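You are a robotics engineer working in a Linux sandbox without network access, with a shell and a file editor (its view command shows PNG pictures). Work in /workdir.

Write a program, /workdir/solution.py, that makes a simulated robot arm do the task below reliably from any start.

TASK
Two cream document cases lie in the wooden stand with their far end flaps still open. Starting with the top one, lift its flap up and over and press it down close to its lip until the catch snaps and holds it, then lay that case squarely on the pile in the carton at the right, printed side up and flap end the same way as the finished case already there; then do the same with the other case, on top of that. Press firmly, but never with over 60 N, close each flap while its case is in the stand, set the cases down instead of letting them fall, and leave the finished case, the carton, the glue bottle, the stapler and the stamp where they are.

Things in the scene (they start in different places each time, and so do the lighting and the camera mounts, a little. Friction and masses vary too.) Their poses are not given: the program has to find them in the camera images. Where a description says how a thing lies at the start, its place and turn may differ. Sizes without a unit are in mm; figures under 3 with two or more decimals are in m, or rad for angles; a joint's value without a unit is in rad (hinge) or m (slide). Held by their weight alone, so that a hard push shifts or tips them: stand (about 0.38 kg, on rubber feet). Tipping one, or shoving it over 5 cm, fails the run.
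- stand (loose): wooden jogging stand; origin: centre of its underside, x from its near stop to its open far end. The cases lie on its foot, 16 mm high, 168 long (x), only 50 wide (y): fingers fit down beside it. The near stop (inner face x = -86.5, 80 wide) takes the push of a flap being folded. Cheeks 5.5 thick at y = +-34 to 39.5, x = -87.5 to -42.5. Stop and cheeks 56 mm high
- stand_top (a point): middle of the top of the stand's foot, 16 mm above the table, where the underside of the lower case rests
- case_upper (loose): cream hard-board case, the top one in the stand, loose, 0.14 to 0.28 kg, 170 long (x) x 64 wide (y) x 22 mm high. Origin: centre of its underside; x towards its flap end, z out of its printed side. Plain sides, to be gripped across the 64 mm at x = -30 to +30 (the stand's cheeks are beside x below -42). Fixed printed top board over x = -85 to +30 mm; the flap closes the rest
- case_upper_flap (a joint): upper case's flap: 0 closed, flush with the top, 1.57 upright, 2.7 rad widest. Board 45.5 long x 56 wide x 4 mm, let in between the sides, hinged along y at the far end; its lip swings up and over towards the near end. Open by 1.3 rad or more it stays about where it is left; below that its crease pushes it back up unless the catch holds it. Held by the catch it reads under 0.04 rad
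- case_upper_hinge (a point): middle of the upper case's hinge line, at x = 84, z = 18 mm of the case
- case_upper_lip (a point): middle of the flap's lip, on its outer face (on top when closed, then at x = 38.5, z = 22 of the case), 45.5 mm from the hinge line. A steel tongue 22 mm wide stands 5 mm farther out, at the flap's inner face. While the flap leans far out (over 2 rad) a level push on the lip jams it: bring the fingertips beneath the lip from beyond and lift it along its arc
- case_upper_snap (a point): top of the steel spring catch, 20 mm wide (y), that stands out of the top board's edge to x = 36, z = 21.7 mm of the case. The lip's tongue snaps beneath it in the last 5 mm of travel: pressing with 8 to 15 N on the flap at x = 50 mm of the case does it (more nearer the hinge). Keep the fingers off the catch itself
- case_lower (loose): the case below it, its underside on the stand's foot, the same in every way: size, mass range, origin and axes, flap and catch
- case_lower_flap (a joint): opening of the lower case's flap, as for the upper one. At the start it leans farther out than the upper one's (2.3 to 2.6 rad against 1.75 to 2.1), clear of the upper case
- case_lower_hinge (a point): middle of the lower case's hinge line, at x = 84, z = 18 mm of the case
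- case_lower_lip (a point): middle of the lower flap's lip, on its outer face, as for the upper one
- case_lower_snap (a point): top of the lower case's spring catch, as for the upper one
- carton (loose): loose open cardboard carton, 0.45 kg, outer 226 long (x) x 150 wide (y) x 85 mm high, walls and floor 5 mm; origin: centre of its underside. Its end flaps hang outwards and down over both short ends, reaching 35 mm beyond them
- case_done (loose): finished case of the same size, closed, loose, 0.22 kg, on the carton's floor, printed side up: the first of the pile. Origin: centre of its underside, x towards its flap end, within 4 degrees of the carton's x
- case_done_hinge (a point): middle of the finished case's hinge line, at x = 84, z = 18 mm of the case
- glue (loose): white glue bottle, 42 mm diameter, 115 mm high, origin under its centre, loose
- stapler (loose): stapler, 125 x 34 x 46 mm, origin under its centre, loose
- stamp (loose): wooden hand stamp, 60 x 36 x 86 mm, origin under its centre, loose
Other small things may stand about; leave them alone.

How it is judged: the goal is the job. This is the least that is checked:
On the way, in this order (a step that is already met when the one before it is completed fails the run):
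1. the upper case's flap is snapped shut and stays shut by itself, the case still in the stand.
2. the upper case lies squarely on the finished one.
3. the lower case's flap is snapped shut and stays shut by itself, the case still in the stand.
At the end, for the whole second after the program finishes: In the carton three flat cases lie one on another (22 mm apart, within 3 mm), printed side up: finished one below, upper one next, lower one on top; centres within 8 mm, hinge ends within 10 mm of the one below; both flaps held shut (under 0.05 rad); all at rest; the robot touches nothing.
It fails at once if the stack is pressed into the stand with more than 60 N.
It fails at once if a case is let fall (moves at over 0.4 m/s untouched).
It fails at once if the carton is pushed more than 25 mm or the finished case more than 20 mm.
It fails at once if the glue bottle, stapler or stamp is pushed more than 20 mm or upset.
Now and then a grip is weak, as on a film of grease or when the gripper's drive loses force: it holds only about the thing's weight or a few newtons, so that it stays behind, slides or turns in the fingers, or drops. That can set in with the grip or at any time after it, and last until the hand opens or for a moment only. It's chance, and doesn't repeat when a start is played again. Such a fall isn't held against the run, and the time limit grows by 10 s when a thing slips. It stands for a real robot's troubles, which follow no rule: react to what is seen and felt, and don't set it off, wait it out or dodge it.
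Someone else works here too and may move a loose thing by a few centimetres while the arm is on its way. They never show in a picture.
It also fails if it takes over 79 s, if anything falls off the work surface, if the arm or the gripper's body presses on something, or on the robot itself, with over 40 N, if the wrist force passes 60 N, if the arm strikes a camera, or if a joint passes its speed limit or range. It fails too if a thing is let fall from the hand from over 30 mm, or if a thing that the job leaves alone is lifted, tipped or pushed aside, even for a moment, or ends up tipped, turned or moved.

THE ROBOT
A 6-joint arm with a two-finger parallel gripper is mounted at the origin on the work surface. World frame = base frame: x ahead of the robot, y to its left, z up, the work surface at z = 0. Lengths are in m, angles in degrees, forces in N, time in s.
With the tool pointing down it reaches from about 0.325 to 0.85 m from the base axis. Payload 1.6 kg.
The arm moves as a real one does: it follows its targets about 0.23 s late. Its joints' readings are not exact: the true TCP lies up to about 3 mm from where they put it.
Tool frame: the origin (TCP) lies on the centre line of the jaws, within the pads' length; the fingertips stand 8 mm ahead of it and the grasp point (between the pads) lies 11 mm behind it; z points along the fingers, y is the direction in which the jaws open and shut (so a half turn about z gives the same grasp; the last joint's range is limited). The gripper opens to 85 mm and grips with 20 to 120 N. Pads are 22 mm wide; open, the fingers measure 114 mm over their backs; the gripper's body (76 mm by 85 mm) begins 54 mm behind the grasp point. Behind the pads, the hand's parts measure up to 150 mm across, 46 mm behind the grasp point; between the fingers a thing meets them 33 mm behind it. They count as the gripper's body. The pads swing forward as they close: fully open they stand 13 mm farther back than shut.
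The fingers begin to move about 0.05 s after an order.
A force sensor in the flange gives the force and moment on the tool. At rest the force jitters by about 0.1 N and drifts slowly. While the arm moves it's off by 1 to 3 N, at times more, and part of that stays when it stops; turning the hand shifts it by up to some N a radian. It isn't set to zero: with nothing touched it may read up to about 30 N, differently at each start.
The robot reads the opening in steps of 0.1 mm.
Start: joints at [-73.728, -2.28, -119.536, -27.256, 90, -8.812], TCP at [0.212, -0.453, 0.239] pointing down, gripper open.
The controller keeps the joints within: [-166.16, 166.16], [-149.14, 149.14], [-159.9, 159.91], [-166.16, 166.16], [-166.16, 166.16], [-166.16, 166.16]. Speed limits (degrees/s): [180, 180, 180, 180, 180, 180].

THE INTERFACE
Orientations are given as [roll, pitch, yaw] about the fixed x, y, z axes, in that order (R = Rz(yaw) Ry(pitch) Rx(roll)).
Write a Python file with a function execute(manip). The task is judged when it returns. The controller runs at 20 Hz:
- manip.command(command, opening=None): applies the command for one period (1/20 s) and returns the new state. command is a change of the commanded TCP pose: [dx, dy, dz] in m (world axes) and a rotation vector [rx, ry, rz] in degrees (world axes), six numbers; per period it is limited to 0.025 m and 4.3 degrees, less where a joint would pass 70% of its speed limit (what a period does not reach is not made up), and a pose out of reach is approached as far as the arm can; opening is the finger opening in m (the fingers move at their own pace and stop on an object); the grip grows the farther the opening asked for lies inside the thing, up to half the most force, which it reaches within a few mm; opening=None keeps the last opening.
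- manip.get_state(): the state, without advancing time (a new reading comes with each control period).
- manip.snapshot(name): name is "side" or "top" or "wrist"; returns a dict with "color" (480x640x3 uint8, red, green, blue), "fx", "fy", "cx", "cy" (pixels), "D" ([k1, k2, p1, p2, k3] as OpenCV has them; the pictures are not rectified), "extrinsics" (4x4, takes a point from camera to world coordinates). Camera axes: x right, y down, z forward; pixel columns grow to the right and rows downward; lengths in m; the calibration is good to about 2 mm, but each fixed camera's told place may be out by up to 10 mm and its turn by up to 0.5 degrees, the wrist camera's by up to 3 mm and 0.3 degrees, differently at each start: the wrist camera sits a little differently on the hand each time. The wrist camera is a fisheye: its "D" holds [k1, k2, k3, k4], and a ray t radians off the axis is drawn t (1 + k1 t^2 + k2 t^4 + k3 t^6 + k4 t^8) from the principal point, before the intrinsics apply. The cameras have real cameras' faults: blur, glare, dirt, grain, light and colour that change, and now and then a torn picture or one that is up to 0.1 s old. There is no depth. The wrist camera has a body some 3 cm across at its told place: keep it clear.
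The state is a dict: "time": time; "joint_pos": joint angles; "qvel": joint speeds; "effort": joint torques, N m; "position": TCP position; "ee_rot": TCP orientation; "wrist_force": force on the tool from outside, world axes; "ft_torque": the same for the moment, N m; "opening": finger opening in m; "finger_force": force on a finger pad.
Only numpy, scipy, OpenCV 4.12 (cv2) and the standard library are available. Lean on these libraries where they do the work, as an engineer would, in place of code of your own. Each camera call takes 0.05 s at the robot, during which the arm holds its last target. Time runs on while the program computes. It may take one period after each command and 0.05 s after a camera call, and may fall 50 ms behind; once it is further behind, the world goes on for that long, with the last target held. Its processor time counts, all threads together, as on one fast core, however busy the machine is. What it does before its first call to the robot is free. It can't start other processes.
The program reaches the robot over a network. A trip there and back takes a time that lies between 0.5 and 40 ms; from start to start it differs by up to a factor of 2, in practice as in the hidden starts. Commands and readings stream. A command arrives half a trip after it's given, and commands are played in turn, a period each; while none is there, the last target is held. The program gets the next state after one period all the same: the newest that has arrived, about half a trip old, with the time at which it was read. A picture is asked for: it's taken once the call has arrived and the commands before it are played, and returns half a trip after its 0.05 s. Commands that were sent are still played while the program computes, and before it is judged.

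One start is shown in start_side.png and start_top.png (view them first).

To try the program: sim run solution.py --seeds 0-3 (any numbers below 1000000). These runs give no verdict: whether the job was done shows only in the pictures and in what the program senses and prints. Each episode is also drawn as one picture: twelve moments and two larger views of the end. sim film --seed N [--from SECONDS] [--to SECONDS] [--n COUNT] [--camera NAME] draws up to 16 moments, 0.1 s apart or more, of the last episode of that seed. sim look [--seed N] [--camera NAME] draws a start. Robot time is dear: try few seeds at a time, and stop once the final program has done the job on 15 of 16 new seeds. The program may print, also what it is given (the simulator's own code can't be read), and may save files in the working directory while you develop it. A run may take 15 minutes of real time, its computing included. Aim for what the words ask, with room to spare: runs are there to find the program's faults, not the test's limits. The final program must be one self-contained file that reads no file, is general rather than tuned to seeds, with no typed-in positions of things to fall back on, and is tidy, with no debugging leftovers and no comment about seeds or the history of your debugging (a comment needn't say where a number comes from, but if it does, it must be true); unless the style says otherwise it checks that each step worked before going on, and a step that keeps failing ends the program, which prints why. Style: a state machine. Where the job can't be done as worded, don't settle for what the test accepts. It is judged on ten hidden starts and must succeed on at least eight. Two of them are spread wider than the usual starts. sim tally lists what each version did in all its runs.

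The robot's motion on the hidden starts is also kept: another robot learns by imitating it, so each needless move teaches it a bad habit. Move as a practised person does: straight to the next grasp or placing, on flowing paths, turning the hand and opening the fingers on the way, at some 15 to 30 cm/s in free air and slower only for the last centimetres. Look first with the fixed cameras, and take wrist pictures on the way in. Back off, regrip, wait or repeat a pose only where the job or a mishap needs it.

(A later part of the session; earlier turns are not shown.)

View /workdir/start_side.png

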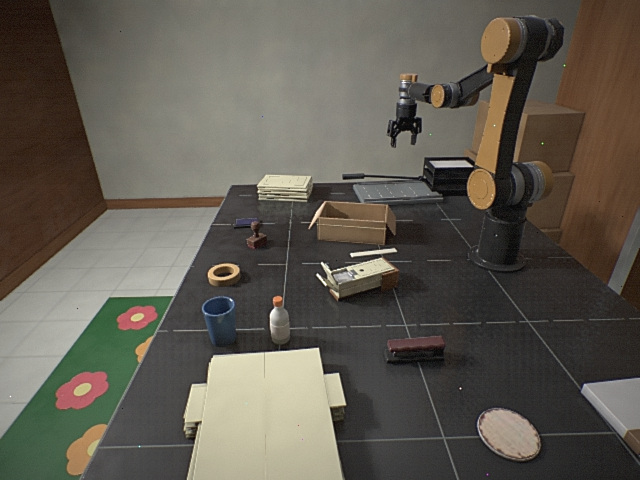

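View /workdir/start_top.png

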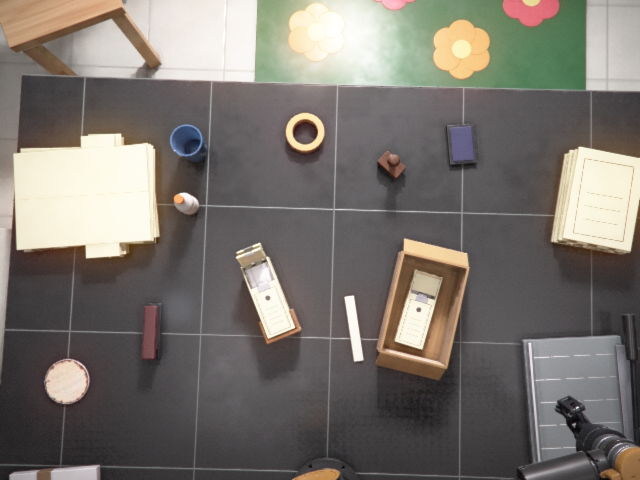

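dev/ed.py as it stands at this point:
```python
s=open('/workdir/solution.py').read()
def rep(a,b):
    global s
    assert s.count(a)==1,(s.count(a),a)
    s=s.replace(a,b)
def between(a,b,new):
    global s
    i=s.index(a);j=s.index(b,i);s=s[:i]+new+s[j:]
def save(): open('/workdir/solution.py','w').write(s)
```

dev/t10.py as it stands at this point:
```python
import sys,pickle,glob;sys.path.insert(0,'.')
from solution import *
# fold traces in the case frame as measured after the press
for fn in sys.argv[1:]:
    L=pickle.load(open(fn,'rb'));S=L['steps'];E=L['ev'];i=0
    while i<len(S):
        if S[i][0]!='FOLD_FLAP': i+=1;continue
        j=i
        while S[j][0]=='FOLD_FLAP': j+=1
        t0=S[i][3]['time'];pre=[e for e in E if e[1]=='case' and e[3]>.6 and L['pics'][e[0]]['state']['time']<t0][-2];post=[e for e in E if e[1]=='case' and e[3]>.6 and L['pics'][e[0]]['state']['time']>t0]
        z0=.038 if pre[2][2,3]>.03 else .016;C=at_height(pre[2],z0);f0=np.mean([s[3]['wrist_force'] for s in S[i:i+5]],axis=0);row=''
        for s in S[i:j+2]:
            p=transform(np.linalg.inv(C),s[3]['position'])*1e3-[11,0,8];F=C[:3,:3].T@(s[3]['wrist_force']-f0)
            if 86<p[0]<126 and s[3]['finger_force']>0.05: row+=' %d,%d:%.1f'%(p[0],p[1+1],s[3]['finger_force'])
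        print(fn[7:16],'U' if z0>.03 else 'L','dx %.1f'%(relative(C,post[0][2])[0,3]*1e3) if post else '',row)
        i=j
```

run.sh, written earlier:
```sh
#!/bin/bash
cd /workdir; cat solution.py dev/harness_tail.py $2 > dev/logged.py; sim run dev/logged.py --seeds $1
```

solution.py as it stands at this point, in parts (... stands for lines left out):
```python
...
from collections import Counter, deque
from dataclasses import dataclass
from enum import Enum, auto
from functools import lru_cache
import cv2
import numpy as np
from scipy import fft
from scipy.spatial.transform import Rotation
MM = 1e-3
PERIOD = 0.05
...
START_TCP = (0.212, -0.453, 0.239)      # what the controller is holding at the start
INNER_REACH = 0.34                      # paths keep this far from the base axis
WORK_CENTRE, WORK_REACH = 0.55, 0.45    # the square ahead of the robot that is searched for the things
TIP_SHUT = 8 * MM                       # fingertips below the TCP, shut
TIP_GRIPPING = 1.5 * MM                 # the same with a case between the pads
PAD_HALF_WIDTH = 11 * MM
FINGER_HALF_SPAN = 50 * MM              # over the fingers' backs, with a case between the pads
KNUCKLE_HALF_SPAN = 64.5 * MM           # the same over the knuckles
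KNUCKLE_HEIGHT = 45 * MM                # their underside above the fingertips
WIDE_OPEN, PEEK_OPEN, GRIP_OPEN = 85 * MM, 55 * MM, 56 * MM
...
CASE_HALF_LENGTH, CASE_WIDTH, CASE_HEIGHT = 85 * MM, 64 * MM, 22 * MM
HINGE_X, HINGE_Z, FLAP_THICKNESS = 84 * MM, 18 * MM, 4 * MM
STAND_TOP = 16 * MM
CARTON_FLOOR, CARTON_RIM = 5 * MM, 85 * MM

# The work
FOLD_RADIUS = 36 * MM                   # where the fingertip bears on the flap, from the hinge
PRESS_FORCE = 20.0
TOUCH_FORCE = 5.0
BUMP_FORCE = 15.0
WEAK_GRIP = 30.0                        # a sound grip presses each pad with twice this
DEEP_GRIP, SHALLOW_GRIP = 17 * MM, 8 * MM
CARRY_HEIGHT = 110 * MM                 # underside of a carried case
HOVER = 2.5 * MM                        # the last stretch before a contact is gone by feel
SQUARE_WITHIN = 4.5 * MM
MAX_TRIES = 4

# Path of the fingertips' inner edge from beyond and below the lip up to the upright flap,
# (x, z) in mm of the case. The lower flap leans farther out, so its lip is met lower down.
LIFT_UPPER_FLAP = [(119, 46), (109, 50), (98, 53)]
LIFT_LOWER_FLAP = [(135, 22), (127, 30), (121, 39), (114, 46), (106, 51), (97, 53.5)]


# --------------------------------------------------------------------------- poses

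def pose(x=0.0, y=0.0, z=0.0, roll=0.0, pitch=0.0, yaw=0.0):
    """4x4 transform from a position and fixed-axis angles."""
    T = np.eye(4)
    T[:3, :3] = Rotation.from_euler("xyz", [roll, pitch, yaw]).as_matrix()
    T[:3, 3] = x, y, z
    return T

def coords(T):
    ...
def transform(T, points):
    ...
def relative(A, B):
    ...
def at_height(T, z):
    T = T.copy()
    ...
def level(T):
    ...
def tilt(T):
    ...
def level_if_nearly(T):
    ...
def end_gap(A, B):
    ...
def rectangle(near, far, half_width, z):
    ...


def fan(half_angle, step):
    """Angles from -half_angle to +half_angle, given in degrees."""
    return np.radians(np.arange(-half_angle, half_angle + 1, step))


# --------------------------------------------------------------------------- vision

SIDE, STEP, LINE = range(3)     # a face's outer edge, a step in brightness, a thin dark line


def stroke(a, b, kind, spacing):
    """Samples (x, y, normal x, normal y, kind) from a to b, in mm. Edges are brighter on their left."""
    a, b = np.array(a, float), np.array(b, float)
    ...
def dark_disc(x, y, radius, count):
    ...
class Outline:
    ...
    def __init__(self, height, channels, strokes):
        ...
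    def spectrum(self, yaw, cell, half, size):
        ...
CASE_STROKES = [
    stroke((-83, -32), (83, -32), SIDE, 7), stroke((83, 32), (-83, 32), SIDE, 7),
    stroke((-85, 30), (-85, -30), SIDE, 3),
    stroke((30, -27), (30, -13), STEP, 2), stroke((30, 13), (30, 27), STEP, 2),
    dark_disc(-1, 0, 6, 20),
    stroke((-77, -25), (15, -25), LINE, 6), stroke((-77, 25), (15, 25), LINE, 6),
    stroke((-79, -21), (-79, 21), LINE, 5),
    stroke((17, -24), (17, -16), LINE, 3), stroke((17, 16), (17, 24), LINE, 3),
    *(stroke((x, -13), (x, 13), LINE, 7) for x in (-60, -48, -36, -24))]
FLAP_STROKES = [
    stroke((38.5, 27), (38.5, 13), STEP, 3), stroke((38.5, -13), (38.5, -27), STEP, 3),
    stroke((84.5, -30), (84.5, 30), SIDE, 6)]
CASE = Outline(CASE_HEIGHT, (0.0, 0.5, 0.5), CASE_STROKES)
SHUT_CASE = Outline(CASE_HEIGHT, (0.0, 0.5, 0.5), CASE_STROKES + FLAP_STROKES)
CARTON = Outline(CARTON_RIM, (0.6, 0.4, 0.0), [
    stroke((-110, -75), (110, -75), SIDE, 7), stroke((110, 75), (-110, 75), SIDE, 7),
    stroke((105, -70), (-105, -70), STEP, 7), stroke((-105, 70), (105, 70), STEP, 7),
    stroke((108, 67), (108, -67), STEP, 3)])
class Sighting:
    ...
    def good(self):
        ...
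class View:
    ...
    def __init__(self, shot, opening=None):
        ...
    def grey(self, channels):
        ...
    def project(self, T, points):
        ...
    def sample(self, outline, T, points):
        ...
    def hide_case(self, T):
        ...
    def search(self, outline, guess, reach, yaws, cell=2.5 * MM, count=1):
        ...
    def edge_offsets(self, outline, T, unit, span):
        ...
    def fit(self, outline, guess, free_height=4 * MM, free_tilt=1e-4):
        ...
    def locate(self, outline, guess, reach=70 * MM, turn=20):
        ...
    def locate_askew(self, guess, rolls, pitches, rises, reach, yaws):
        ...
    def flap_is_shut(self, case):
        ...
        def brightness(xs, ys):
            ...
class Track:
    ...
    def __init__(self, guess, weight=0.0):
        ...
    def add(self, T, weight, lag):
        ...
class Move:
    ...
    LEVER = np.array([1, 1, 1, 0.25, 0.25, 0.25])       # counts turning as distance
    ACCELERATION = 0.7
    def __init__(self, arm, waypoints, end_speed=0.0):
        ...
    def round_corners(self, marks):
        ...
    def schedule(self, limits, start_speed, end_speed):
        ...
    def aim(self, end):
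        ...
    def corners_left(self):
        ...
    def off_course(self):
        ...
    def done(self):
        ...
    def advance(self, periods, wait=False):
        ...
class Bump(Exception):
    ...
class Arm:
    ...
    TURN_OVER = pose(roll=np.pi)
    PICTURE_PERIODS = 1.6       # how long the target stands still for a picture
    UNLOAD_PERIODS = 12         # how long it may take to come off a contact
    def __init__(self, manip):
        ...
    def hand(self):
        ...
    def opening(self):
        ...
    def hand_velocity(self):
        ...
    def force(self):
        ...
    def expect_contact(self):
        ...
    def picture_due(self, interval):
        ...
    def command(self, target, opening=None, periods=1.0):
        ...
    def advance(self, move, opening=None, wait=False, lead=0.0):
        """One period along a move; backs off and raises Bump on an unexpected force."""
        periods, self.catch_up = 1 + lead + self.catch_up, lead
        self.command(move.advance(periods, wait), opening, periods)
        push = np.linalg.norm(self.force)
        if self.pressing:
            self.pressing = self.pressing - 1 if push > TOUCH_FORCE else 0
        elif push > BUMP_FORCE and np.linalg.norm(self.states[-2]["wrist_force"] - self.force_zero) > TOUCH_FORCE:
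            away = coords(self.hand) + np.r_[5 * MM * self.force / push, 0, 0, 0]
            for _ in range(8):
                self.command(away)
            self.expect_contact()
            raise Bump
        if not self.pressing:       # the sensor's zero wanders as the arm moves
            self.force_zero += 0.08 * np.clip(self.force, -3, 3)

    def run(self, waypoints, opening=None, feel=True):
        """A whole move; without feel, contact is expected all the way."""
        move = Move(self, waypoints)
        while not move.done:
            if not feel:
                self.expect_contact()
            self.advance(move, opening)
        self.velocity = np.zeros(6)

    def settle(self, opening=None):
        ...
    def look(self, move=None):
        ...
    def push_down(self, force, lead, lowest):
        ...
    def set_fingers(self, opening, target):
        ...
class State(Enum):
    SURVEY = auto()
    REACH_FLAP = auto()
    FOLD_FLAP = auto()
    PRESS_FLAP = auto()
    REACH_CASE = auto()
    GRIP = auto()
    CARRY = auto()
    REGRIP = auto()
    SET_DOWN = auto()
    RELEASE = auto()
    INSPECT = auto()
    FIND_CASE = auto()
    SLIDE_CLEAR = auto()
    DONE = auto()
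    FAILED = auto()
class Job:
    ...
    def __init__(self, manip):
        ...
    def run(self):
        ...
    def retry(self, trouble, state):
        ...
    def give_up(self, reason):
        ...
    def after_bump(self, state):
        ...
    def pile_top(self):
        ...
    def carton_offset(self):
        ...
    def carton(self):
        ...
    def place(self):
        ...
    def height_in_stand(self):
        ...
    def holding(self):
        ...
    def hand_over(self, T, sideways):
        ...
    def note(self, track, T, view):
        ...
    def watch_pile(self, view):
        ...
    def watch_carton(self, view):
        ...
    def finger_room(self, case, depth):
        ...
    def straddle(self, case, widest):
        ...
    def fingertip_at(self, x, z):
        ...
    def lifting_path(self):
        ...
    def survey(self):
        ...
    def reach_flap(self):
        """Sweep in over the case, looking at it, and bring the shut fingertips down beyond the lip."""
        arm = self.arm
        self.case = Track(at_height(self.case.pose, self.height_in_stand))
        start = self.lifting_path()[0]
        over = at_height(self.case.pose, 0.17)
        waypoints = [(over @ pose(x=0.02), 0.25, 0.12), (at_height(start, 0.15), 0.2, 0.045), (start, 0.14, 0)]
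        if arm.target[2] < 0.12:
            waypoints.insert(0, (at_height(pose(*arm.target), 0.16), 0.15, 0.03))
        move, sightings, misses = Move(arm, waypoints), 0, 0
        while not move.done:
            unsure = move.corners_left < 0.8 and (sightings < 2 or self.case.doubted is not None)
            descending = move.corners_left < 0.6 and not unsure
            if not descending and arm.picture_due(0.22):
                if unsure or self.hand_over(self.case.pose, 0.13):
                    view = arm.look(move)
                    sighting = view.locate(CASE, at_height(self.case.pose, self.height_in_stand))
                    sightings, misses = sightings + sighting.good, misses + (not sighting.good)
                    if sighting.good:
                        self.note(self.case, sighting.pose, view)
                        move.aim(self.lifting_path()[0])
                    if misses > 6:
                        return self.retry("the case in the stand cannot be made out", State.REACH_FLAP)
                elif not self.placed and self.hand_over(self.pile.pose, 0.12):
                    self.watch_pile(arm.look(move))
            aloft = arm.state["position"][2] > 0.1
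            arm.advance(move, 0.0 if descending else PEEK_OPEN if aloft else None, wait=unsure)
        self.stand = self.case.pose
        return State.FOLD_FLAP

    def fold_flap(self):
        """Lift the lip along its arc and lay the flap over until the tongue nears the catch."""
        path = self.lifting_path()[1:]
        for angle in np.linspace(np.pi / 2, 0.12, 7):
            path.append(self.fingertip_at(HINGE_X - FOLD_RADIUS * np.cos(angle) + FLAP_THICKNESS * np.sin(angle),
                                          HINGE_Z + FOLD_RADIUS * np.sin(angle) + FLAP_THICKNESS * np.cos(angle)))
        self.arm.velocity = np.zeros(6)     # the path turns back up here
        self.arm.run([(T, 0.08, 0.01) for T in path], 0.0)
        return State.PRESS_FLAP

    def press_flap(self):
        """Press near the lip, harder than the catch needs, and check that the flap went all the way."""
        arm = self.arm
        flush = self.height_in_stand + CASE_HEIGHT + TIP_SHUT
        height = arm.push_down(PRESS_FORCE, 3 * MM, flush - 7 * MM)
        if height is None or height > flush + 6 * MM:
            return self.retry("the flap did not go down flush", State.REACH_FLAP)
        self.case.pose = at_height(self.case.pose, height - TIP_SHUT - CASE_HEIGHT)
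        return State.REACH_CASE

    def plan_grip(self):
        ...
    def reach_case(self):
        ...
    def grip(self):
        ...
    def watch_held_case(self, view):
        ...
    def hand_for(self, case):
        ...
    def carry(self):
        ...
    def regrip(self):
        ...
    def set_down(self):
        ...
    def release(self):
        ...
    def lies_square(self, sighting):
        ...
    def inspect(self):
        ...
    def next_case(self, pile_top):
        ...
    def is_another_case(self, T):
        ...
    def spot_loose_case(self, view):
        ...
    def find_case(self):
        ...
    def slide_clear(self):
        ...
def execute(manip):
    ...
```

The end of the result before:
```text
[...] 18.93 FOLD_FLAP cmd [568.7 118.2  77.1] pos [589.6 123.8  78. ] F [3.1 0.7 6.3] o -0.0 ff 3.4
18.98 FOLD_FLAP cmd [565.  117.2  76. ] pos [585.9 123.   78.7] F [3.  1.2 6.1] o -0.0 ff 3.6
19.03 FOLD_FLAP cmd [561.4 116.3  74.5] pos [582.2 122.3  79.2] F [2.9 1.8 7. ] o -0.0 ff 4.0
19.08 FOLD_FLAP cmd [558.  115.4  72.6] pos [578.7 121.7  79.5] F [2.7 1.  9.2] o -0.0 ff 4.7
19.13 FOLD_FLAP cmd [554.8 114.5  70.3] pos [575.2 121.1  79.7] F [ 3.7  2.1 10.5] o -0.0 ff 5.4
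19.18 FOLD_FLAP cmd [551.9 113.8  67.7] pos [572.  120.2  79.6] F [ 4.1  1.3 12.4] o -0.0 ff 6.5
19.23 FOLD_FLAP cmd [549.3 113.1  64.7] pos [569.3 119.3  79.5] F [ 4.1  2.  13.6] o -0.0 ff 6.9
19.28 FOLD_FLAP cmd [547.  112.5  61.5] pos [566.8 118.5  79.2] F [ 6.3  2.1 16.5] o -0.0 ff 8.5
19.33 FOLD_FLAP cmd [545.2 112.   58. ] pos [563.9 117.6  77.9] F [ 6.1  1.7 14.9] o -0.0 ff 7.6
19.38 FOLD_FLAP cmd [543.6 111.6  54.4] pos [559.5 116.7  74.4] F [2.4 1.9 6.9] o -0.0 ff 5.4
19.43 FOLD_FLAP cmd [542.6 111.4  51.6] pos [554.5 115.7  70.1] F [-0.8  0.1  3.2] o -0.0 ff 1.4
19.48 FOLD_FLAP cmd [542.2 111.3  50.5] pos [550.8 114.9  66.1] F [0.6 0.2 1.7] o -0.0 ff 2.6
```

```bash
cd /workdir && cat > dev/t11.py <<'E'
import sys,pickle,glob;sys.path.insert(0,'.')
import numpy as np
for fn in sys.argv[1:]:
    S=pickle.load(open(fn,'rb'))['steps'];i=0
    while i<len(S):
        if S[i][0]!='FOLD_FLAP': i+=1;continue
        j=i
        while S[j][0]=='FOLD_FLAP': j+=1
        k=j
        while k<len(S) and S[k][0]=='PRESS_FLAP': k+=1
        print(fn[7:16],' '.join('%.1f'%s[3]['finger_force'] for s in S[j-14:j]),'| max %.1f'%max(s[3]['finger_force'] for s in S[i:j]),'press z %.1f'%(min(s[3]['position'][2] for s in S[j:k+1])*1e3))
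        i=j
E
python3 dev/t11.py $(ls -t data/r_*.pkl | head -16)
```

```text
223395661 0.7 0.6 0.5 0.4 0.4 0.5 0.5 0.5 0.6 0.6 0.7 0.7 0.7 0.9 | max 0.9 press z 67.2
223395661 3.0 3.4 3.6 4.0 4.7 5.4 6.5 6.9 8.5 7.6 5.4 1.4 2.6 1.4 | max 8.5 press z 37.8
223395661 0.7 0.5 0.5 0.4 0.4 0.5 0.5 0.6 0.6 0.6 0.6 0.7 0.8 0.9 | max 1.6 press z 45.2
223398542 0.0 0.0 0.2 0.4 0.4 0.5 0.5 0.6 0.6 0.6 0.7 0.7 0.8 0.9 | max 0.9 press z 67.2
223398542 0.6 0.5 0.4 0.4 0.5 0.5 0.5 0.6 0.6 0.6 0.6 0.7 0.8 0.9 | max 0.9 press z 45.3
223391203 0.2 0.5 0.4 0.4 0.5 0.5 0.5 0.6 0.6 0.6 0.7 0.8 0.8 0.8 | max 0.8 press z 67.4
223391203 0.5 0.5 0.4 0.4 0.5 0.5 0.5 0.6 0.6 0.7 0.7 0.8 0.8 0.9 | max 1.0 press z 45.4
223390224 0.5 0.5 0.4 0.4 0.5 0.5 0.5 0.6 0.6 0.6 0.7 0.6 0.8 0.9 | max 0.9 press z 67.1
223390224 0.5 0.5 0.4 0.4 0.5 0.5 0.5 0.6 0.6 0.6 0.6 0.6 0.8 0.9 | max 0.9 press z 45.2
223317086 0.7 0.5 0.5 0.4 0.5 0.5 0.5 0.6 0.6 0.6 0.7 0.7 0.8 0.9 | max 0.9 press z 67.2
223317086 0.6 0.5 0.4 0.4 0.5 0.5 0.6 0.6 0.6 0.7 0.7 0.6 0.8 0.9 | max 1.1 press z 45.3
223317207 0.0 0.1 0.4 0.4 0.4 0.5 0.5 0.5 0.6 0.6 0.7 0.7 0.8 0.9 | max 0.9 press z 67.3
223317207 0.6 0.5 0.5 0.4 0.4 0.5 0.5 0.6 0.6 0.6 0.7 0.7 0.8 0.9 | max 1.4 press z 45.4
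223317129 0.0 0.4 0.3 0.4 0.5 0.5 0.5 0.6 0.6 0.6 0.7 0.7 0.8 0.8 | max 0.8 press z 67.3
223317129 0.6 0.5 0.4 0.4 0.5 0.5 0.6 0.6 0.6 0.6 0.7 0.8 0.7 0.8 | max 0.9 press z 45.4
223317193 0.0 0.0 0.2 0.4 0.4 0.5 0.5 0.6 0.6 0.6 0.7 0.7 0.8 0.9 | max 0.9 press z 67.2
223317193 0.6 0.5 0.4 0.4 0.5 0.5 0.5 0.6 0.6 0.6 0.7 0.7 0.7 0.9 | max 0.9 press z 45.4
223199273 0.0 0.0 0.3 0.4 0.4 0.5 0.5 0.6 0.6 0.6 0.7 0.7 0.8 0.9 | max 0.9 press z 67.1
223199273 0.5 0.5 0.4 0.4 0.5 0.5 0.5 0.6 0.6 0.6 0.6 0.7 0.8 0.9 | max 0.9 press z 45.2
222976689 0.0 0.3 0.3 0.4 0.4 0.5 0.5 0.6 0.6 0.6 0.7 0.7 0.8 0.9 | max 0.9 press z 67.3
222976689 0.6 0.5 0.5 0.4 0.5 0.5 0.5 0.6 0.6 0.6 0.7 0.7 0.7 0.9 | max 0.9 press z 45.4
222976625 0.7 0.6 0.5 0.4 0.4 0.5 0.5 0.6 0.6 0.6 0.7 0.7 0.8 0.9 | max 0.9 press z 67.1
222976625 0.7 0.5 0.5 0.4 0.4 0.5 0.5 0.6 0.6 0.7 0.7 0.7 0.8 1.0 | max 1.0 press z 45.3
222976484 0.5 0.5 0.4 0.4 0.5 0.5 0.5 0.6 0.6 0.6 0.7 0.7 0.7 0.8 | max 0.8 press z 67.2
222976484 0.5 0.5 0.4 0.4 0.5 0.5 0.5 0.6 0.6 0.6 0.7 0.6 0.8 0.9 | max 0.9 press z 45.3
222973519 0.6 0.5 0.5 0.4 0.4 0.5 0.5 0.6 0.6 0.6 0.7 0.7 0.8 0.9 | max 0.9 press z 67.2
222973519 0.7 0.5 0.5 0.4 0.5 0.5 0.5 0.6 0.6 0.7 0.7 0.7 0.8 0.9 | max 1.3 press z 45.4
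222851011 0.5 0.5 0.5 0.4 0.4 0.5 0.5 0.6 0.6 0.6 0.7 0.7 0.8 0.9 | max 0.9 press z 67.2
222851011 0.6 0.5 0.4 0.4 0.5 0.5 0.5 0.6 0.6 0.6 0.6 0.7 0.9 0.9 | max 0.9 press z 45.3
222651958 0.5 0.5 0.5 0.4 0.4 0.5 0.5 0.6 0.6 0.6 0.7 0.7 0.8 0.9 | max 0.9 press z 67.2
222651958 0.6 0.5 0.4 0.4 0.5 0.5 0.5 0.6 0.6 0.6 0.6 0.7 0.9 0.9 | max 0.9 press z 45.3
222546739 0.2 0.5 0.4 0.4 0.5 0.5 0.5 0.6 0.6 0.6 0.7 0.8 0.7 0.9 | max 0.9 press z 67.2
222546739 0.5 0.5 0.4 0.5 0.5 0.5 0.6 0.6 0.6 0.6 0.7 0.6 0.8 0.9 | max 0.9 press z 45.3
```

```bash
cd /workdir && cp solution.py dev/solution_before_jam.py && python3 - <<'E'
import sys;sys.path.insert(0,'dev')
from ed import *
between("# Path of the fingertips' inner edge","\n\n# ----------------------------------------------------------",
'''# Path of the fingertips' inner edge from beyond the lip up to the upright flap, (x, z) in mm of
# the case. It stays well below the lip and climbs faster than the lip does, so that friction lifts.
# The lower flap leans farther out and is met lower down; the upper path passes above its tongue.
LIFT_UPPER_FLAP = [(118, 38), (112, 41), (106, 46), (100, 50), (94, 52.5)]
LIFT_LOWER_FLAP = [(134, 14), (129, 19), (123, 27.5), (117, 35.5)] + LIFT_UPPER_FLAP[1:]
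''')
rep('''BUMP_FORCE = 15.0
''','''BUMP_FORCE = 15.0
JAM_FORCE = 2.5                         # a flap that folds freely loads a pad with under 1 N
''')
rep('''            away = coords(self.hand) + np.r_[5 * MM * self.force / push, 0, 0, 0]
            for _ in range(8):
                self.command(away)
            self.expect_contact()
            raise Bump
''','''            self.back_off(self.force / push)
            raise Bump
''')
rep('''    def run(self, waypoints, opening=None, feel=True):
''','''    def back_off(self, direction):
        """Stop at once and come off an unwanted contact."""
        away = coords(self.hand) + np.r_[5 * MM * direction, 0, 0, 0]
        for _ in range(8):
            self.command(away)
        self.expect_contact()

    def run(self, waypoints, opening=None, feel=True):
''')
rep('''        path = self.lifting_path()[1:]
        for angle''','''        arm = self.arm
        path = self.lifting_path()[1:]
        for angle''')
rep('''        self.arm.velocity = np.zeros(6)     # the path turns back up here
        self.arm.run([(T, 0.08, 0.01) for T in path], 0.0)
        return State.PRESS_FLAP
''','''        arm.velocity = np.zeros(6)      # the path turns back up here
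        move = Move(arm, [(T, 0.08, 0.01) for T in path])
        while not move.done:
            arm.advance(move, 0.0)
            if arm.state["finger_force"] > JAM_FORCE:       # any more would shove the stand along
                arm.back_off(self.case.pose[:3, 0])
                return self.retry("the flap jammed", State.REACH_FLAP)
        return State.PRESS_FLAP
''')
save()
E
sed -n 48,60p solution.py; grep -n "arm.run\|def run" solution.py; dev/run.sh 116,113,28,117 && python3 dev/t10.py $(ls -t data/r_*.pkl | head -4)
```

```text
CARRY_HEIGHT = 110 * MM                 # underside of a carried case
HOVER = 2.5 * MM                        # the last stretch before a contact is gone by feel
SQUARE_WITHIN = 4.5 * MM
MAX_TRIES = 4

# Path of the fingertips' inner edge from beyond the lip up to the upright flap, (x, z) in mm of
# the case. It stays well below the lip and climbs faster than the lip does, so that friction lifts.
# The lower flap leans farther out and is met lower down; the upper path passes above its tongue.
LIFT_UPPER_FLAP = [(118, 38), (112, 41), (106, 46), (100, 50), (94, 52.5)]
LIFT_LOWER_FLAP = [(134, 14), (129, 19), (123, 27.5), (117, 35.5)] + LIFT_UPPER_FLAP[1:]


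# --------------------------------------------------------------------------- poses
522:    def run(self, waypoints, opening=None, feel=True):
617:    def run(self):
1038:        arm.run([(at_height(spot, 0.12), 0.15, 0.015), (spot @ pose(z=0.02), 0.1, 0.005), (spot, 0.04, 0)], 0.0)
1042:            arm.run([(pressed, 0.03, 0), (pressed @ pose(y=away * (9 * MM - min(left, right))), 0.04, 0)], feel=False)
seed 116: ran (30.62 s, 0.09 s of it while the program computed)
  peaks (forces smoothed over 0.04 s; joint_speed as a share of its limit): {'wrist_N': 24.53, 'joint_speed': 0.18}
  printed:
      direct 2 [0.5 0.8 0.1]  placed: vs pile 0.5 0.9 22.8 0.0 0.0 0.1 | carton off -2.6 7.1 -5.0 0.0 0.0 -0.9 3
      direct 4 [1.8 0.7 0.1]  placed: vs pile 1.4 0.6 23.0 0.0 0.0 0.1 | carton off -2.4 6.2 -26.1 -0.0 -0.0 -0.6 4
    Done: both cases are shut and lie squarely on the pile.
    SURVEY@0.0 REACH_FLAP@0.0 FOLD_FLAP@4.4 PRESS_FLAP@5.6 REACH_CASE@7.4 GRIP@8.8 CARRY@9.3 SET_DOWN@12.5 RELEASE@13.7 INSPECT@13.9 REACH_FLAP@14.6 FOLD_FLAP@18.1 PRESS_FLAP@19.6 REACH_CASE@21.3 GRIP@22.8 CARRY@23.3 SET_DOWN@26.5 RELEASE@27.7 INSPECT@27.9
    log 223710169
      FOLD 4, PRES 23, carry-end 5 ff 64, SET 2/8, REL 2/11, INS 1/3, FOLD 3, PRES 25, carry-end 3 ff 64, SET 1/10, REL 2/12, INS 2/3 | mount [ 0.  -2.3 -0.5] | bad fits 0 / 51
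seed 113: ran (29.42 s, 0.07 s of it while the program computed)
  peaks (forces smoothed over 0.04 s; joint_speed as a share of its limit): {'wrist_N': 23.47, 'joint_speed': 0.25}
  printed:
      direct 4 [0.5 0.4 0. ]  placed: vs pile 0.3 0.4 18.7 0.0 -0.0 -0.0 | carton off 7.9 -7.9 -8.2 0.0 0.0 2.2 4
      direct 2 [1.1 0.  0. ]  placed: vs pile 1.0 0.1 22.6 0.0 0.0 0.0 | carton off 7.6 -8.3 -25.3 -0.0 0.0 2.2 2
    Done: both cases are shut and lie squarely on the pile.
    SURVEY@0.0 REACH_FLAP@0.0 FOLD_FLAP@4.3 PRESS_FLAP@5.5 REACH_CASE@7.3 GRIP@8.8 CARRY@9.3 SET_DOWN@12.1 RELEASE@13.3 INSPECT@13.5 REACH_FLAP@14.3 FOLD_FLAP@17.3 PRESS_FLAP@18.8 REACH_CASE@20.5 GRIP@22.1 CARRY@22.6 SET_DOWN@25.3 RELEASE@26.5 INSPECT@26.7
    log 223710007
      FOLD 4, PRES 24, carry-end 2 ff 64, SET 2/11, REL 2/14, INS 1/3, FOLD 4, PRES 23, carry-end 2 ff 64, SET 2/10, REL 2/13, INS 1/2 | mount [ 0.  -0.6 -1.3] | bad fits 4 / 53
seed 28: ran (31.7 s, 0.07 s of it while the program computed)
  peaks (forces smoothed over 0.04 s; joint_speed as a share of its limit): {'wrist_N': 23.87, 'joint_speed': 0.23}
  printed:
      direct 2 [-0.2 -0.1 -0.3]  placed: vs pile 0.7 0.4 20.5 -0.0 -0.0 -0.0 | carton off -2.5 10.3 -6.6 -0.0 0.0 1.2 3
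      direct 2 [1.1 0.2 0.1]  placed: vs pile 1.0 0.2 22.2 0.0 0.0 0.1 | carton off -3.2 9.8 -25.2 -0.0 0.0 1.2 2
    Done: both cases are shut and lie squarely on the pile.
    SURVEY@0.0 REACH_FLAP@0.0 FOLD_FLAP@4.6 PRESS_FLAP@5.8 REACH_CASE@7.6 GRIP@9.1 CARRY@9.6 SET_DOWN@13.0 RELEASE@14.2 INSPECT@14.4 REACH_FLAP@15.2 FOLD_FLAP@18.9 PRESS_FLAP@20.4 REACH_CASE@22.1 GRIP@23.7 CARRY@24.2 SET_DOWN@27.7 RELEASE@28.8 INSPECT@29.0
    log 223709985
      FOLD 3, PRES 23, carry-end 2 ff 64, SET 2/10, REL 2/12, INS 1/2, FOLD 5, PRES 25, carry-end 8 ff 64, SET 2/9, REL 3/13, INS 2/3 | mount [ 0.  -2.1 -0.1] | bad fits 3 / 49
seed 117: ran (29.86 s, 0.07 s of it while the program computed)
  peaks (forces smoothed over 0.04 s; joint_speed as a share of its limit): {'wrist_N': 23.78, 'joint_speed': 0.21}
  printed:
      direct 3 [ 0.1  0.1 -0. ]  placed: vs pile -0.0 0.1 21.3 -0.0 -0.0 -0.0 | carton off 1.3 6.8 -8.8 0.0 0.0 2.7 1
      direct 4 [ 0.7  0.2 -0. ]  placed: vs pile 0.6 0.1 22.5 -0.0 -0.0 0.0 | carton off 1.3 6.7 -25.4 0.0 0.0 2.7 2
    Done: both cases are shut and lie squarely on the pile.
    SURVEY@0.0 REACH_FLAP@0.0 FOLD_FLAP@4.5 PRESS_FLAP@5.7 REACH_CASE@7.3 GRIP@8.8 CARRY@9.3 SET_DOWN@12.3 RELEASE@13.5 INSPECT@13.7 REACH_FLAP@14.5 FOLD_FLAP@17.6 PRESS_FLAP@19.2 REACH_CASE@20.7 GRIP@22.2 CARRY@22.8 SET_DOWN@25.8 RELEASE@27.0 INSPECT@27.2
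    log 223710160
      FOLD 5, PRES 24, carry-end 5 ff 64, SET 2/9, REL 2/11, INS 2/2, FOLD 4, PRES 23, carry-end 2 ff 64, SET 2/10, REL 2/11, INS 1/3 | mount [ 0.  -0.8  1.4] | bad fits 5 / 52
seed 28 drawn, picture: /workdir/pics/film_40_28.png
seed 113 drawn, picture: /workdir/pics/film_40_113.png
seed 116 drawn, picture: /workdir/pics/film_40_116.png
seed 117 drawn, picture: /workdir/pics/film_40_117.png
4 run
223709985 U dx -3.3  103,46:0.2 100,48:0.2 97,49:0.2 93,51:0.2 89,52:0.3
223709985 L dx -1.3  115,38:0.2 112,40:0.2 109,43:0.2 105,45:0.2 102,47:0.2 98,49:0.3 95,50:0.2 91,51:0.3 87,52:0.3
223710007 U dx -3.8  99,49:0.2 95,51:0.2 92,52:0.3 88,53:0.4
223710007 L dx -1.0  114,38:0.2 112,40:0.2 109,43:0.2 105,45:0.2 102,47:0.2 98,49:0.4 95,51:0.3 91,52:0.4 87,52:0.4
223710169 U dx -4.6  105,46:0.2 102,48:0.2 99,49:0.2 95,51:0.3 91,52:0.4 88,53:0.4
223710169 L dx -1.6  122,29:0.1 119,32:0.2 117,35:0.1 114,38:0.2 111,40:0.2 108,43:0.2 105,45:0.2 102,47:0.2 98,49:0.2 95,51:0.5 91,52:0.5 87,52:0.4
223710160 U dx -3.1  94,51:0.3 90,52:0.3 86,52:0.4
223710160 L dx -1.0  125,26:0.2 122,29:0.1 120,32:0.1 118,35:0.2 115,38:0.2 112,40:0.2 109,43:0.2 106,45:0.2 102,47:0.2 99,49:0.2 95,51:0.2 91,51:0.3 87,52:0.3
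```

```bash
cd /workdir && python3 dev/show.py 223710169 3.9 8.2; python3 dev/show.py 223710169 ev | head -22;  python3 dev/show.py 223395661 ev | head -22
```

```text
4.03 REACH_FLAP cmd [605.8 129.5 124.8] pos [577.2 124.7 152. ] F [0. 0. 0.] o 55.0 ff 0.0
4.08 REACH_FLAP cmd [607.5 129.9 117.4] pos [583.4 126.4 148. ] F [-0.4 -0.9 -1.1] o 55.0 ff 0.0
4.13 REACH_FLAP cmd [608.3 130.1 110.2] pos [588.8 127.8 144.2] F [-0.9 -0.6  0.6] o 54.5 ff 0.0
4.18 REACH_FLAP cmd [608.4 130.2 103.1] pos [593.6 129.1 139.2] F [ 1.1 -0.8  0.6] o 48.0 ff 0.0
4.23 REACH_FLAP cmd [608.4 130.2  96.2] pos [597.4 130.2 133.1] F [ 0.7 -1.2  1. ] o 40.6 ff 0.0
4.28 REACH_FLAP cmd [608.4 130.2  90.5] pos [600.3 131.  126.5] F [ 1.3 -0.6 -0.1] o 33.1 ff 0.0
4.33 REACH_FLAP cmd [608.4 130.2  86.7] pos [602.4 131.6 119.6] F [ 0.8 -1.1 -0.2] o 25.5 ff 0.0
4.38 REACH_FLAP cmd [608.4 130.2  84.8] pos [603.8 132.  112.7] F [ 0.  -0.8 -0.9] o 18.0 ff 0.0
4.43 REACH_FLAP cmd [608.4 130.2  84. ] pos [605.  132.2 106.5] F [ 0.3 -0.  -0.5] o 10.4 ff 0.0
4.48 FOLD_FLAP cmd [607.4 129.9  84.5] pos [606.2 132.4 101.2] F [ 0.3 -0.5 -0.8] o 2.9 ff 0.0
4.53 FOLD_FLAP cmd [605.4 129.4  85.6] pos [607.1 132.4  96.8] F [ 0.9  0.2 -0. ] o 0.1 ff 0.0
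4.58 FOLD_FLAP cmd [602.1 128.6  87.7] pos [607.7 132.2  93.3] F [ 1.  -0.9 -1.3] o 0.0 ff 0.0
4.63 FOLD_FLAP cmd [599.  127.8  90. ] pos [607.5 131.8  90.8] F [ 0.5 -1.2 -0.3] o 0.0 ff 0.0
4.68 FOLD_FLAP cmd [596.  127.   92.5] pos [606.8 131.2  89.4] F [ 0.3 -0.5  0.2] o 0.0 ff 0.0
4.73 FOLD_FLAP cmd [592.8 126.2  94.7] pos [605.4 130.5  88.2] F [ 0.6  0.  -0. ] o 0.0 ff 0.0
4.78 FOLD_FLAP cmd [589.4 125.3  96.6] pos [603.1 129.6  87.6] F [ 0.2 -0.3 -0.5] o 0.0 ff 0.0
4.83 FOLD_FLAP cmd [585.8 124.4  98.2] pos [600.8 128.6  88.5] F [ 1.2 -0.6 -0.5] o 0.0 ff 0.0
4.88 FOLD_FLAP cmd [582.1 123.4  99.3] pos [598.4 127.8  90.3] F [ 1.4 -0.7 -0.3] o 0.0 ff 0.0
4.93 FOLD_FLAP cmd [578.2 122.4  99.9] pos [595.7 127.2  92.3] F [ 1.  -0.4 -0.5] o 0.0 ff 0.2
4.98 FOLD_FLAP cmd [574.4 121.4  99.9] pos [592.7 126.5  94.2] F [ 1.1  0.1 -1.3] o 0.0 ff 0.2
5.03 FOLD_FLAP cmd [570.5 120.4  99.6] pos [589.5 125.6  95.9] F [ 1.1  0.9 -1.4] o 0.0 ff 0.2
5.08 FOLD_FLAP cmd [566.7 119.5  98.8] pos [586.1 124.7  97.3] F [ 1.9 -0.5 -1.2] o 0.0 ff 0.3
5.13 FOLD_FLAP cmd [563.  118.5  97.6] pos [582.6 123.8  98.4] F [ 2.2 -0.4 -0.4] o 0.0 ff 0.4
5.18 FOLD_FLAP cmd [559.5 117.6  95.9] pos [579.1 122.9  99.1] F [ 2.  -0.   0.1] o 0.0 ff 0.4
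5.23 FOLD_FLAP cmd [556.2 116.8  93.9] pos [575.4 122.   99.3] F [ 2.3 -0.2  0.2] o 0.0 ff 0.4
5.28 FOLD_FLAP cmd [553.1 116.   91.5] pos [571.6 121.   99. ] F [ 1.9 -0.6  0.5] o 0.0 ff 0.5
5.33 FOLD_FLAP cmd [550.3 115.2  88.8] pos [568.  120.1  98.3] F [ 0.1 -1.1  1.4] o 0.0 ff 0.5
5.38 FOLD_FLAP cmd [547.7 114.6  85.7] pos [564.4 119.1  97.1] F [ 0.6 -0.2  1.8] o 0.0 ff 0.6
5.43 FOLD_FLAP cmd [545.6 114.   82.4] pos [561.  118.2  95.5] F [ 0.9 -0.1  1.6] o 0.0 ff 0.6
5.48 FOLD_FLAP cmd [543.9 113.6  78.8] pos [557.7 117.4  93.5] F [ 1.4 -0.7  1.6] o 0.0 ff 0.7
5.53 FOLD_FLAP cmd [542.4 113.2  75.3] pos [554.6 116.6  91.2] F [ 1.2 -0.1  2.4] o 0.0 ff 0.7
5.58 FOLD_FLAP cmd [541.7 113.   73.3] pos [551.9 115.9  89.2] F [ 0.1 -0.3  2.1] o 0.0 ff 0.7
5.63 FOLD_FLAP cmd [541.3 112.9  72.3] pos [549.8 115.4  87. ] F [0.7 0.1 2.9] o 0.0 ff 0.9
5.68 PRESS_FLAP cmd [541.3 112.9  72.3] pos [547.7 114.8  84.1] F [-0.1  1.   3. ] o -0.0 ff 1.0
5.73 PRESS_FLAP cmd [541.3 112.9  72.3] pos [545.8 114.3  81.1] F [-0.1  0.2  2.7] o -0.0 ff 1.0
5.78 PRESS_FLAP cmd [541.3 112.9  72.3] pos [544.3 113.8  78.5] F [-0.9 -0.6  1.7] o -0.0 ff 1.0
5.83 PRESS_FLAP cmd [541.3 112.9  72.3] pos [543.2 113.5  76.6] F [-0.6 -0.7  1.5] o -0.0 ff 1.0
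5.88 PRESS_FLAP cmd [541.3 112.9  72.3] pos [542.6 113.4  75.3] F [-0.4 -0.4  1.8] o -0.0 ff 0.9
5.93 PRESS_FLAP cmd [541.3 112.9  72.3] pos [542.2 113.3  74.5] F [ 0.2 -0.6  1.6] o -0.0 ff 0.9
5.98 PRESS_FLAP cmd [541.3 112.9  71.5] pos [542.  113.3  73.9] F [ 0.4 -0.6  1.2] o -0.0 ff 0.9
6.03 PRESS_FLAP cmd [541.3 112.9  70.9] pos [541.8 113.2  73.6] F [ 0.3 -0.4  2. ] o -0.0 ff 0.8
6.08 PRESS_FLAP cmd [541.3 112.9  70.6] pos [541.7 113.2  73.2] F [ 0.8 -0.3  1.5] o -0.0 ff 0.9
6.13 PRESS_FLAP cmd [541.3 112.9  70.2] pos [541.6 113.1  72.8] F [ 0.6 -0.8  1.9] o -0.0 ff 0.9
6.18 PRESS_FLAP cmd [541.3 112.9  69.8] pos [541.5 113.1  72.3] F [ 0.4 -0.5  1.9] o -0.0 ff 0.9
6.23 PRESS_FLAP cmd [541.3 112.9  69.3] pos [541.4 113.1  71.9] F [ 0.2 -0.3  1.9] o -0.0 ff 1.0
6.28 PRESS_FLAP cmd [541.3 112.9  68.9] pos [541.3 113.   71.4] F [-0.5 -0.2  1.4] o -0.0 ff 1.0
6.33 PRESS_FLAP cmd [541.3 112.9  68.4] pos [541.3 113.   71. ] F [-0.3  0.2  1.8] o -0.0 ff 1.0
6.38 PRESS_FLAP cmd [541.3 112.9  68. ] pos [541.4 112.9  70.7] F [-0.9 -0.3  4.1] o -0.0 ff 2.1
6.43 PRESS_FLAP cmd [541.3 112.9  67.7] pos [541.6 112.9  70.6] F [-1.1 -0.3  6.2] o -0.0 ff 3.0
6.48 PRESS_FLAP cmd [541.3 112.9  67.6] pos [541.8 112.9  70.4] F [-1.6 -0.6  6.7] o -0.0 ff 3.4
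6.53 PRESS_FLAP cmd [541.3 112.9  67.3] pos [542.  112.8  70.2] F [-1.3 -0.5  7.5] o -0.0 ff 3.7
6.58 PRESS_FLAP cmd [541.3 112.9  67.2] pos [542.1 113.   69.9] F [-1.4 -0.7  7.9] o -0.0 ff 4.0
6.63 PRESS_FLAP cmd [541.3 112.9  66.9] pos [542.2 113.   69.7] F [-1.1 -1.1  8. ] o -0.0 ff 3.9
6.68 PRESS_FLAP cmd [541.3 112.9  66.7] pos [542.  112.9  69.2] F [ 0.8 -0.5  4.3] o -0.0 ff 2.1
6.73 PRESS_FLAP cmd [541.3 112.9  66.2] pos [541.5 112.9  68.3] F [ 0.8 -0.2  0.2] o -0.0 ff 0.0
6.78 PRESS_FLAP cmd [541.3 112.9  65.3] pos [541.3 112.9  67.8] F [-0.4 -0.8  3.9] o 0.0 ff 2.0
6.83 PRESS_FLAP cmd [541.3 112.9  64.8] pos [541.5 112.9  67.7] F [-0.8 -0.9  5.4] o 0.0 ff 2.7
6.88 PRESS_FLAP cmd [541.3 112.9  64.7] pos [541.7 113.   67.7] F [-1.  -1.   7.4] o 0.0 ff 3.7
6.93 PRESS_FLAP cmd [541.3 112.9  64.5] pos [542.  113.   67.6] F [-2.1 -0.5  9.4] o 0.0 ff 4.9
6.98 PRESS_FLAP cmd [541.3 112.9  64.2] pos [542.3 113.   67.6] F [-2.1 -0.6 12.1] o 0.0 ff 5.9
7.03 PRESS_FLAP cmd [541.3 112.9  64. ] pos [542.5 113.1  67.5] F [-2.1 -0.8 13.3] o 0.0 ff 6.8
7.08 PRESS_FLAP cmd [541.3 112.9  63.7] pos [542.7 113.1  67.5] F [-2.6 -0.6 14.4] o 0.0 ff 7.5
7.13 PRESS_FLAP cmd [541.3 112.9  63.5] pos [542.9 113.1  67.5] F [-3.2 -0.9 16.5] o 0.0 ff 8.2
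7.18 PRESS_FLAP cmd [541.3 112.9  63.2] pos [543.1 113.1  67.4] F [-3.1 -1.1 17.6] o 0.0 ff 8.8
7.23 PRESS_FLAP cmd [541.3 112.9  63. ] pos [543.2 113.1  67.3] F [-3.2 -0.9 18.9] o 0.0 ff 9.4
7.28 PRESS_FLAP cmd [541.3 112.9  62.7] pos [543.5 113.2  67.3] F [-3.5 -1.1 20. ] o 0.0 ff 10.0
7.33 PRESS_FLAP cmd [541.3 112.9  62.5] pos [543.6 113.2  67.3] F [-3.4 -1.  21. ] o 0.0 ff 10.6
7.38 PRESS_FLAP cmd [541.3 112.9  67.3] pos [543.7 113.2  67.2] F [-4.1 -1.3 22.1] o 0.0 ff 11.2
7.43 REACH_CASE cmd [541.3 112.9  68.5] pos [543.9 113.2  67.2] F [-3.7 -1.3 23.1] o 0.0 ff 11.8
7.48 REACH_CASE cmd [541.3 112.9  70.8] pos [543.9 113.2  67.2] F [-3.9 -1.3 23.1] o 0.0 ff 11.7
7.53 REACH_CASE cmd [540.5 112.7  74.7] pos [543.8 113.2  67.4] F [ 2.4 -0.5 15.5] o 0.0 ff 8.1
7.58 REACH_CASE cmd [538.5 112.2  78. ] pos [543.2 113.3  67.6] F [ 2.4 -0.1 10.5] o 0.0 ff 5.5
7.63 REACH_CASE cmd [535.3 111.4  80.1] pos [542.1 113.2  67.8] F [1.8 0.2 2.9] o 0.0 ff 1.5
7.68 REACH_CASE cmd [531.5 110.4  80.9] pos [540.8 112.6  68.4] F [ 0.3 -0.4 -0.2] o 0.0 ff 0.0
7.73 REACH_CASE cmd [527.6 109.4  80.8] pos [539.6 112.   70.4] F [ 0.4  0.  -0.8] o 0.6 ff 0.0
7.78 REACH_CASE cmd [523.8 108.4  80.7] pos [538.2 111.7  73. ] F [ 0.4  0.4 -0.3] o 7.1 ff 0.0
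7.83 REACH_CASE cmd [519.9 107.4  80.6] pos [536.3 111.3  75.4] F [ 0.7 -0.2  0.4] o 14.5 ff 0.0
7.88 REACH_CASE cmd [516.  106.4  80.4] pos [533.7 110.8  77.2] F [ 1.2 -0.8  0.3] o 22.0 ff 0.0
7.93 REACH_CASE cmd [512.1 105.5  80.3] pos [530.5 110.   78.2] F [ 0.9 -0.9 -0.8] o 29.6 ff 0.0
7.98 REACH_CASE cmd [508.3 104.5  80.2] pos [526.9 109.2  78.7] F [ 0.5 -0.4  0.3] o 37.0 ff 0.0
8.03 REACH_CASE cmd [504.4 103.5  80. ] pos [523.4 108.4  79.2] F [ 1.  -0.6 -0.3] o 44.5 ff 0.0
8.08 REACH_CASE cmd [500.5 102.5  79.9] pos [519.9 107.5  79.7] F [ 1.3 -0.5  0. ] o 51.9 ff 0.0
8.13 REACH_CASE cmd [496.7 101.5  79.8] pos [516.2 106.6  79.9] F [ 0.8  0.  -0.4] o 59.3 ff 0.0
8.18 REACH_CASE cmd [489.8  99.7  78.7] pos [512.5 105.6  80. ] F [ 0.6  0.1 -0.5] o 66.6 ff 0.0
1 0.17 SURVEY shut [ 442.2 -284.6    5.3    0.     0.    -3.2] 0.93 0.20 hand [ 211.5 -451.5  237.6]
1 0.17 SURVEY carton [ 440.2 -276.6   -0.     0.     0.    -4.3] 0.99 0.15 hand [ 211.5 -451.5  237.6]
1 0.17 SURVEY case [477.8 105.1  39.6   0.    0.   14.2] 0.91 0.22 hand [ 211.5 -451.5  237.6]
2 3.10 REACH_FLAP case [483.9  97.7  39.3  -0.   -0.   14.8] 0.91 0.17 hand [448.4  15.4 181.9]
3 3.39 REACH_FLAP case [484.3  97.6  41.5  -0.    0.   14.6] 0.82 0.23 hand [481.3  64.6 175.1]
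4 3.68 REACH_FLAP case [482.9  97.9  39.4  -0.    0.   14.4] 0.93 0.15 hand [522.5 102.2 167.1]
5 3.98 REACH_FLAP case [483.5  98.4  39.4  -0.    0.   14.3] 0.76 0.46 hand [569.6 122.4 156.5]
6 8.28 REACH_CASE case [478.5  96.7  38.1  -0.    0.   14.2] 0.93 0.22 hand [504.8 103.7  80. ]
7 9.43 GRIP shut [481.2  99.1  37.8  -0.2  -0.2  14.3] 0.94 0.15 hand [481.7  96.8  54.2]
8 10.32 CARRY shut [479.2  78.1 100.5   0.2  -0.3  13.4] 0.90 0.16 hand [479.   69.8 121. ]
9 11.21 CARRY shut [ 459.9 -114.4  109.8    0.2   -0.4    4.6] 0.86 0.16 hand [ 458.4 -126.6  126.6]
10 11.41 CARRY shut [ 454.7 -159.8  109.9    0.    -0.3    2.5] 0.86 0.16 hand [ 453.8 -171.3  126.6]
10 11.41 CARRY shut [ 448.7 -294.2    3.4   -0.    -0.    -3.5] 0.73 0.27 hand [ 453.8 -171.3  126.6]
10 11.41 CARRY carton [ 446.2 -286.3   -0.    -0.    -0.    -4.5] 0.86 0.39 hand [ 453.8 -171.3  126.6]
11 11.61 CARRY shut [ 450.4 -203.   109.9    0.    -0.3    0.5] 0.85 0.16 hand [ 450.4 -214.3  126.6]
11 11.61 CARRY shut [ 449.  -294.3    3.2   -0.    -0.    -3.5] 0.76 0.25 hand [ 450.4 -214.3  126.6]
11 11.61 CARRY carton [ 447.2 -287.7   -3.5   -0.    -0.    -4.4] 0.88 0.30 hand [ 450.4 -214.3  126.6]
12 11.95 CARRY shut [ 447.9 -272.2  102.8    0.1   -0.3   -2.6] 0.86 0.16 hand [ 447.6 -278.7  115.1]
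12 11.95 CARRY carton [ 447.5 -286.4   -1.9   -0.     0.    -4.5] 0.82 0.20 hand [ 447.6 -278.7  115.1]
12 11.95 CARRY carton [ 447.5 -286.4   -1.9   -0.     0.    -4.5] 0.82 0.20 hand [ 447.6 -278.7  115.1]
13 12.29 CARRY shut [ 448.5 -293.1   67.9   -0.1   -0.2   -3.4] 0.86 0.16 hand [ 448.5 -293.8   79.5]
13 12.29 CARRY carton [ 447.8 -286.2   -1.8   -0.     0.    -4.4] 1.00 0.17 hand [ 448.5 -293.8   79.5]
1 0.17 SURVEY shut [ 442.2 -284.6    5.3    0.     0.    -3.2] 0.93 0.20 hand [ 211.5 -451.5  237.6]
1 0.17 SURVEY carton [ 440.2 -276.6   -0.     0.     0.    -4.3] 0.99 0.15 hand [ 211.5 -451.5  237.6]
1 0.17 SURVEY case [477.8 105.1  39.6   0.    0.   14.2] 0.91 0.22 hand [ 211.5 -451.5  237.6]
2 3.12 REACH_FLAP case [483.9  97.7  39.2  -0.   -0.   14.8] 0.92 0.17 hand [448.3  15.4 181.9]
3 3.41 REACH_FLAP case [484.3  97.6  41.5  -0.    0.   14.6] 0.80 0.24 hand [481.3  64.6 175.1]
4 3.70 REACH_FLAP case [483.5  97.9  40.7  -0.    0.   14.4] 0.78 0.22 hand [522.7 102.2 167.2]
5 4.00 REACH_FLAP case [483.6  98.5  39.5  -0.    0.   14.3] 0.79 0.49 hand [569.8 122.5 156.8]
6 8.25 REACH_CASE case [481.8  97.7  38.   -0.    0.   14.6] 0.97 0.21 hand [505.  103.8  80. ]
7 9.39 GRIP shut [481.6  98.8  37.9  -0.   -0.2  14.6] 0.96 0.15 hand [483.6  96.8  54.2]
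8 10.28 CARRY shut [479.6  78.  100.4   0.3  -0.3  13.7] 0.91 0.16 hand [481.   69.9 121. ]
9 11.18 CARRY shut [ 460.2 -115.1  110.     0.3   -0.5    4.6] 0.89 0.16 hand [ 460.3 -127.2  126.8]
10 11.38 CARRY shut [ 454.9 -160.5  110.     0.2   -0.1    2.5] 0.99 0.15 hand [ 455.7 -171.8  126.7]
10 11.38 CARRY shut [ 448.9 -293.8    3.5   -0.    -0.    -3.6] 0.82 0.21 hand [ 455.7 -171.8  126.7]
10 11.38 CARRY carton [ 446.3 -286.3    0.     0.    -0.    -4.5] 0.82 0.43 hand [ 455.7 -171.8  126.7]
11 11.57 CARRY shut [ 450.6 -203.6  110.     0.2   -0.4    0.5] 0.86 0.16 hand [ 452.1 -214.8  126.7]
11 11.57 CARRY shut [ 449.  -294.4    3.    -0.    -0.    -3.6] 0.76 0.27 hand [ 452.1 -214.8  126.7]
11 11.57 CARRY carton [ 447.2 -287.8   -3.6    0.     0.    -4.4] 0.86 0.33 hand [ 452.1 -214.8  126.7]
12 11.92 CARRY shut [ 448.1 -272.6  102.4    0.2   -0.3   -2.8] 0.88 0.16 hand [ 449.4 -279.   114.5]
12 11.92 CARRY carton [ 447.5 -286.4   -1.8   -0.     0.    -4.5] 0.84 0.21 hand [ 449.4 -279.   114.5]
12 11.92 CARRY carton [ 447.5 -286.3   -1.7   -0.    -0.    -4.5] 0.82 0.21 hand [ 449.4 -279.   114.5]
13 12.26 CARRY shut [ 448.8 -292.9   67.3    0.1   -0.3   -3.6] 0.87 0.17 hand [ 450.3 -293.7   78.8]
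13 12.26 CARRY carton [ 447.8 -286.3   -1.8   -0.     0.    -4.4] 1.00 0.17 hand [ 450.3 -293.7   78.8]
```

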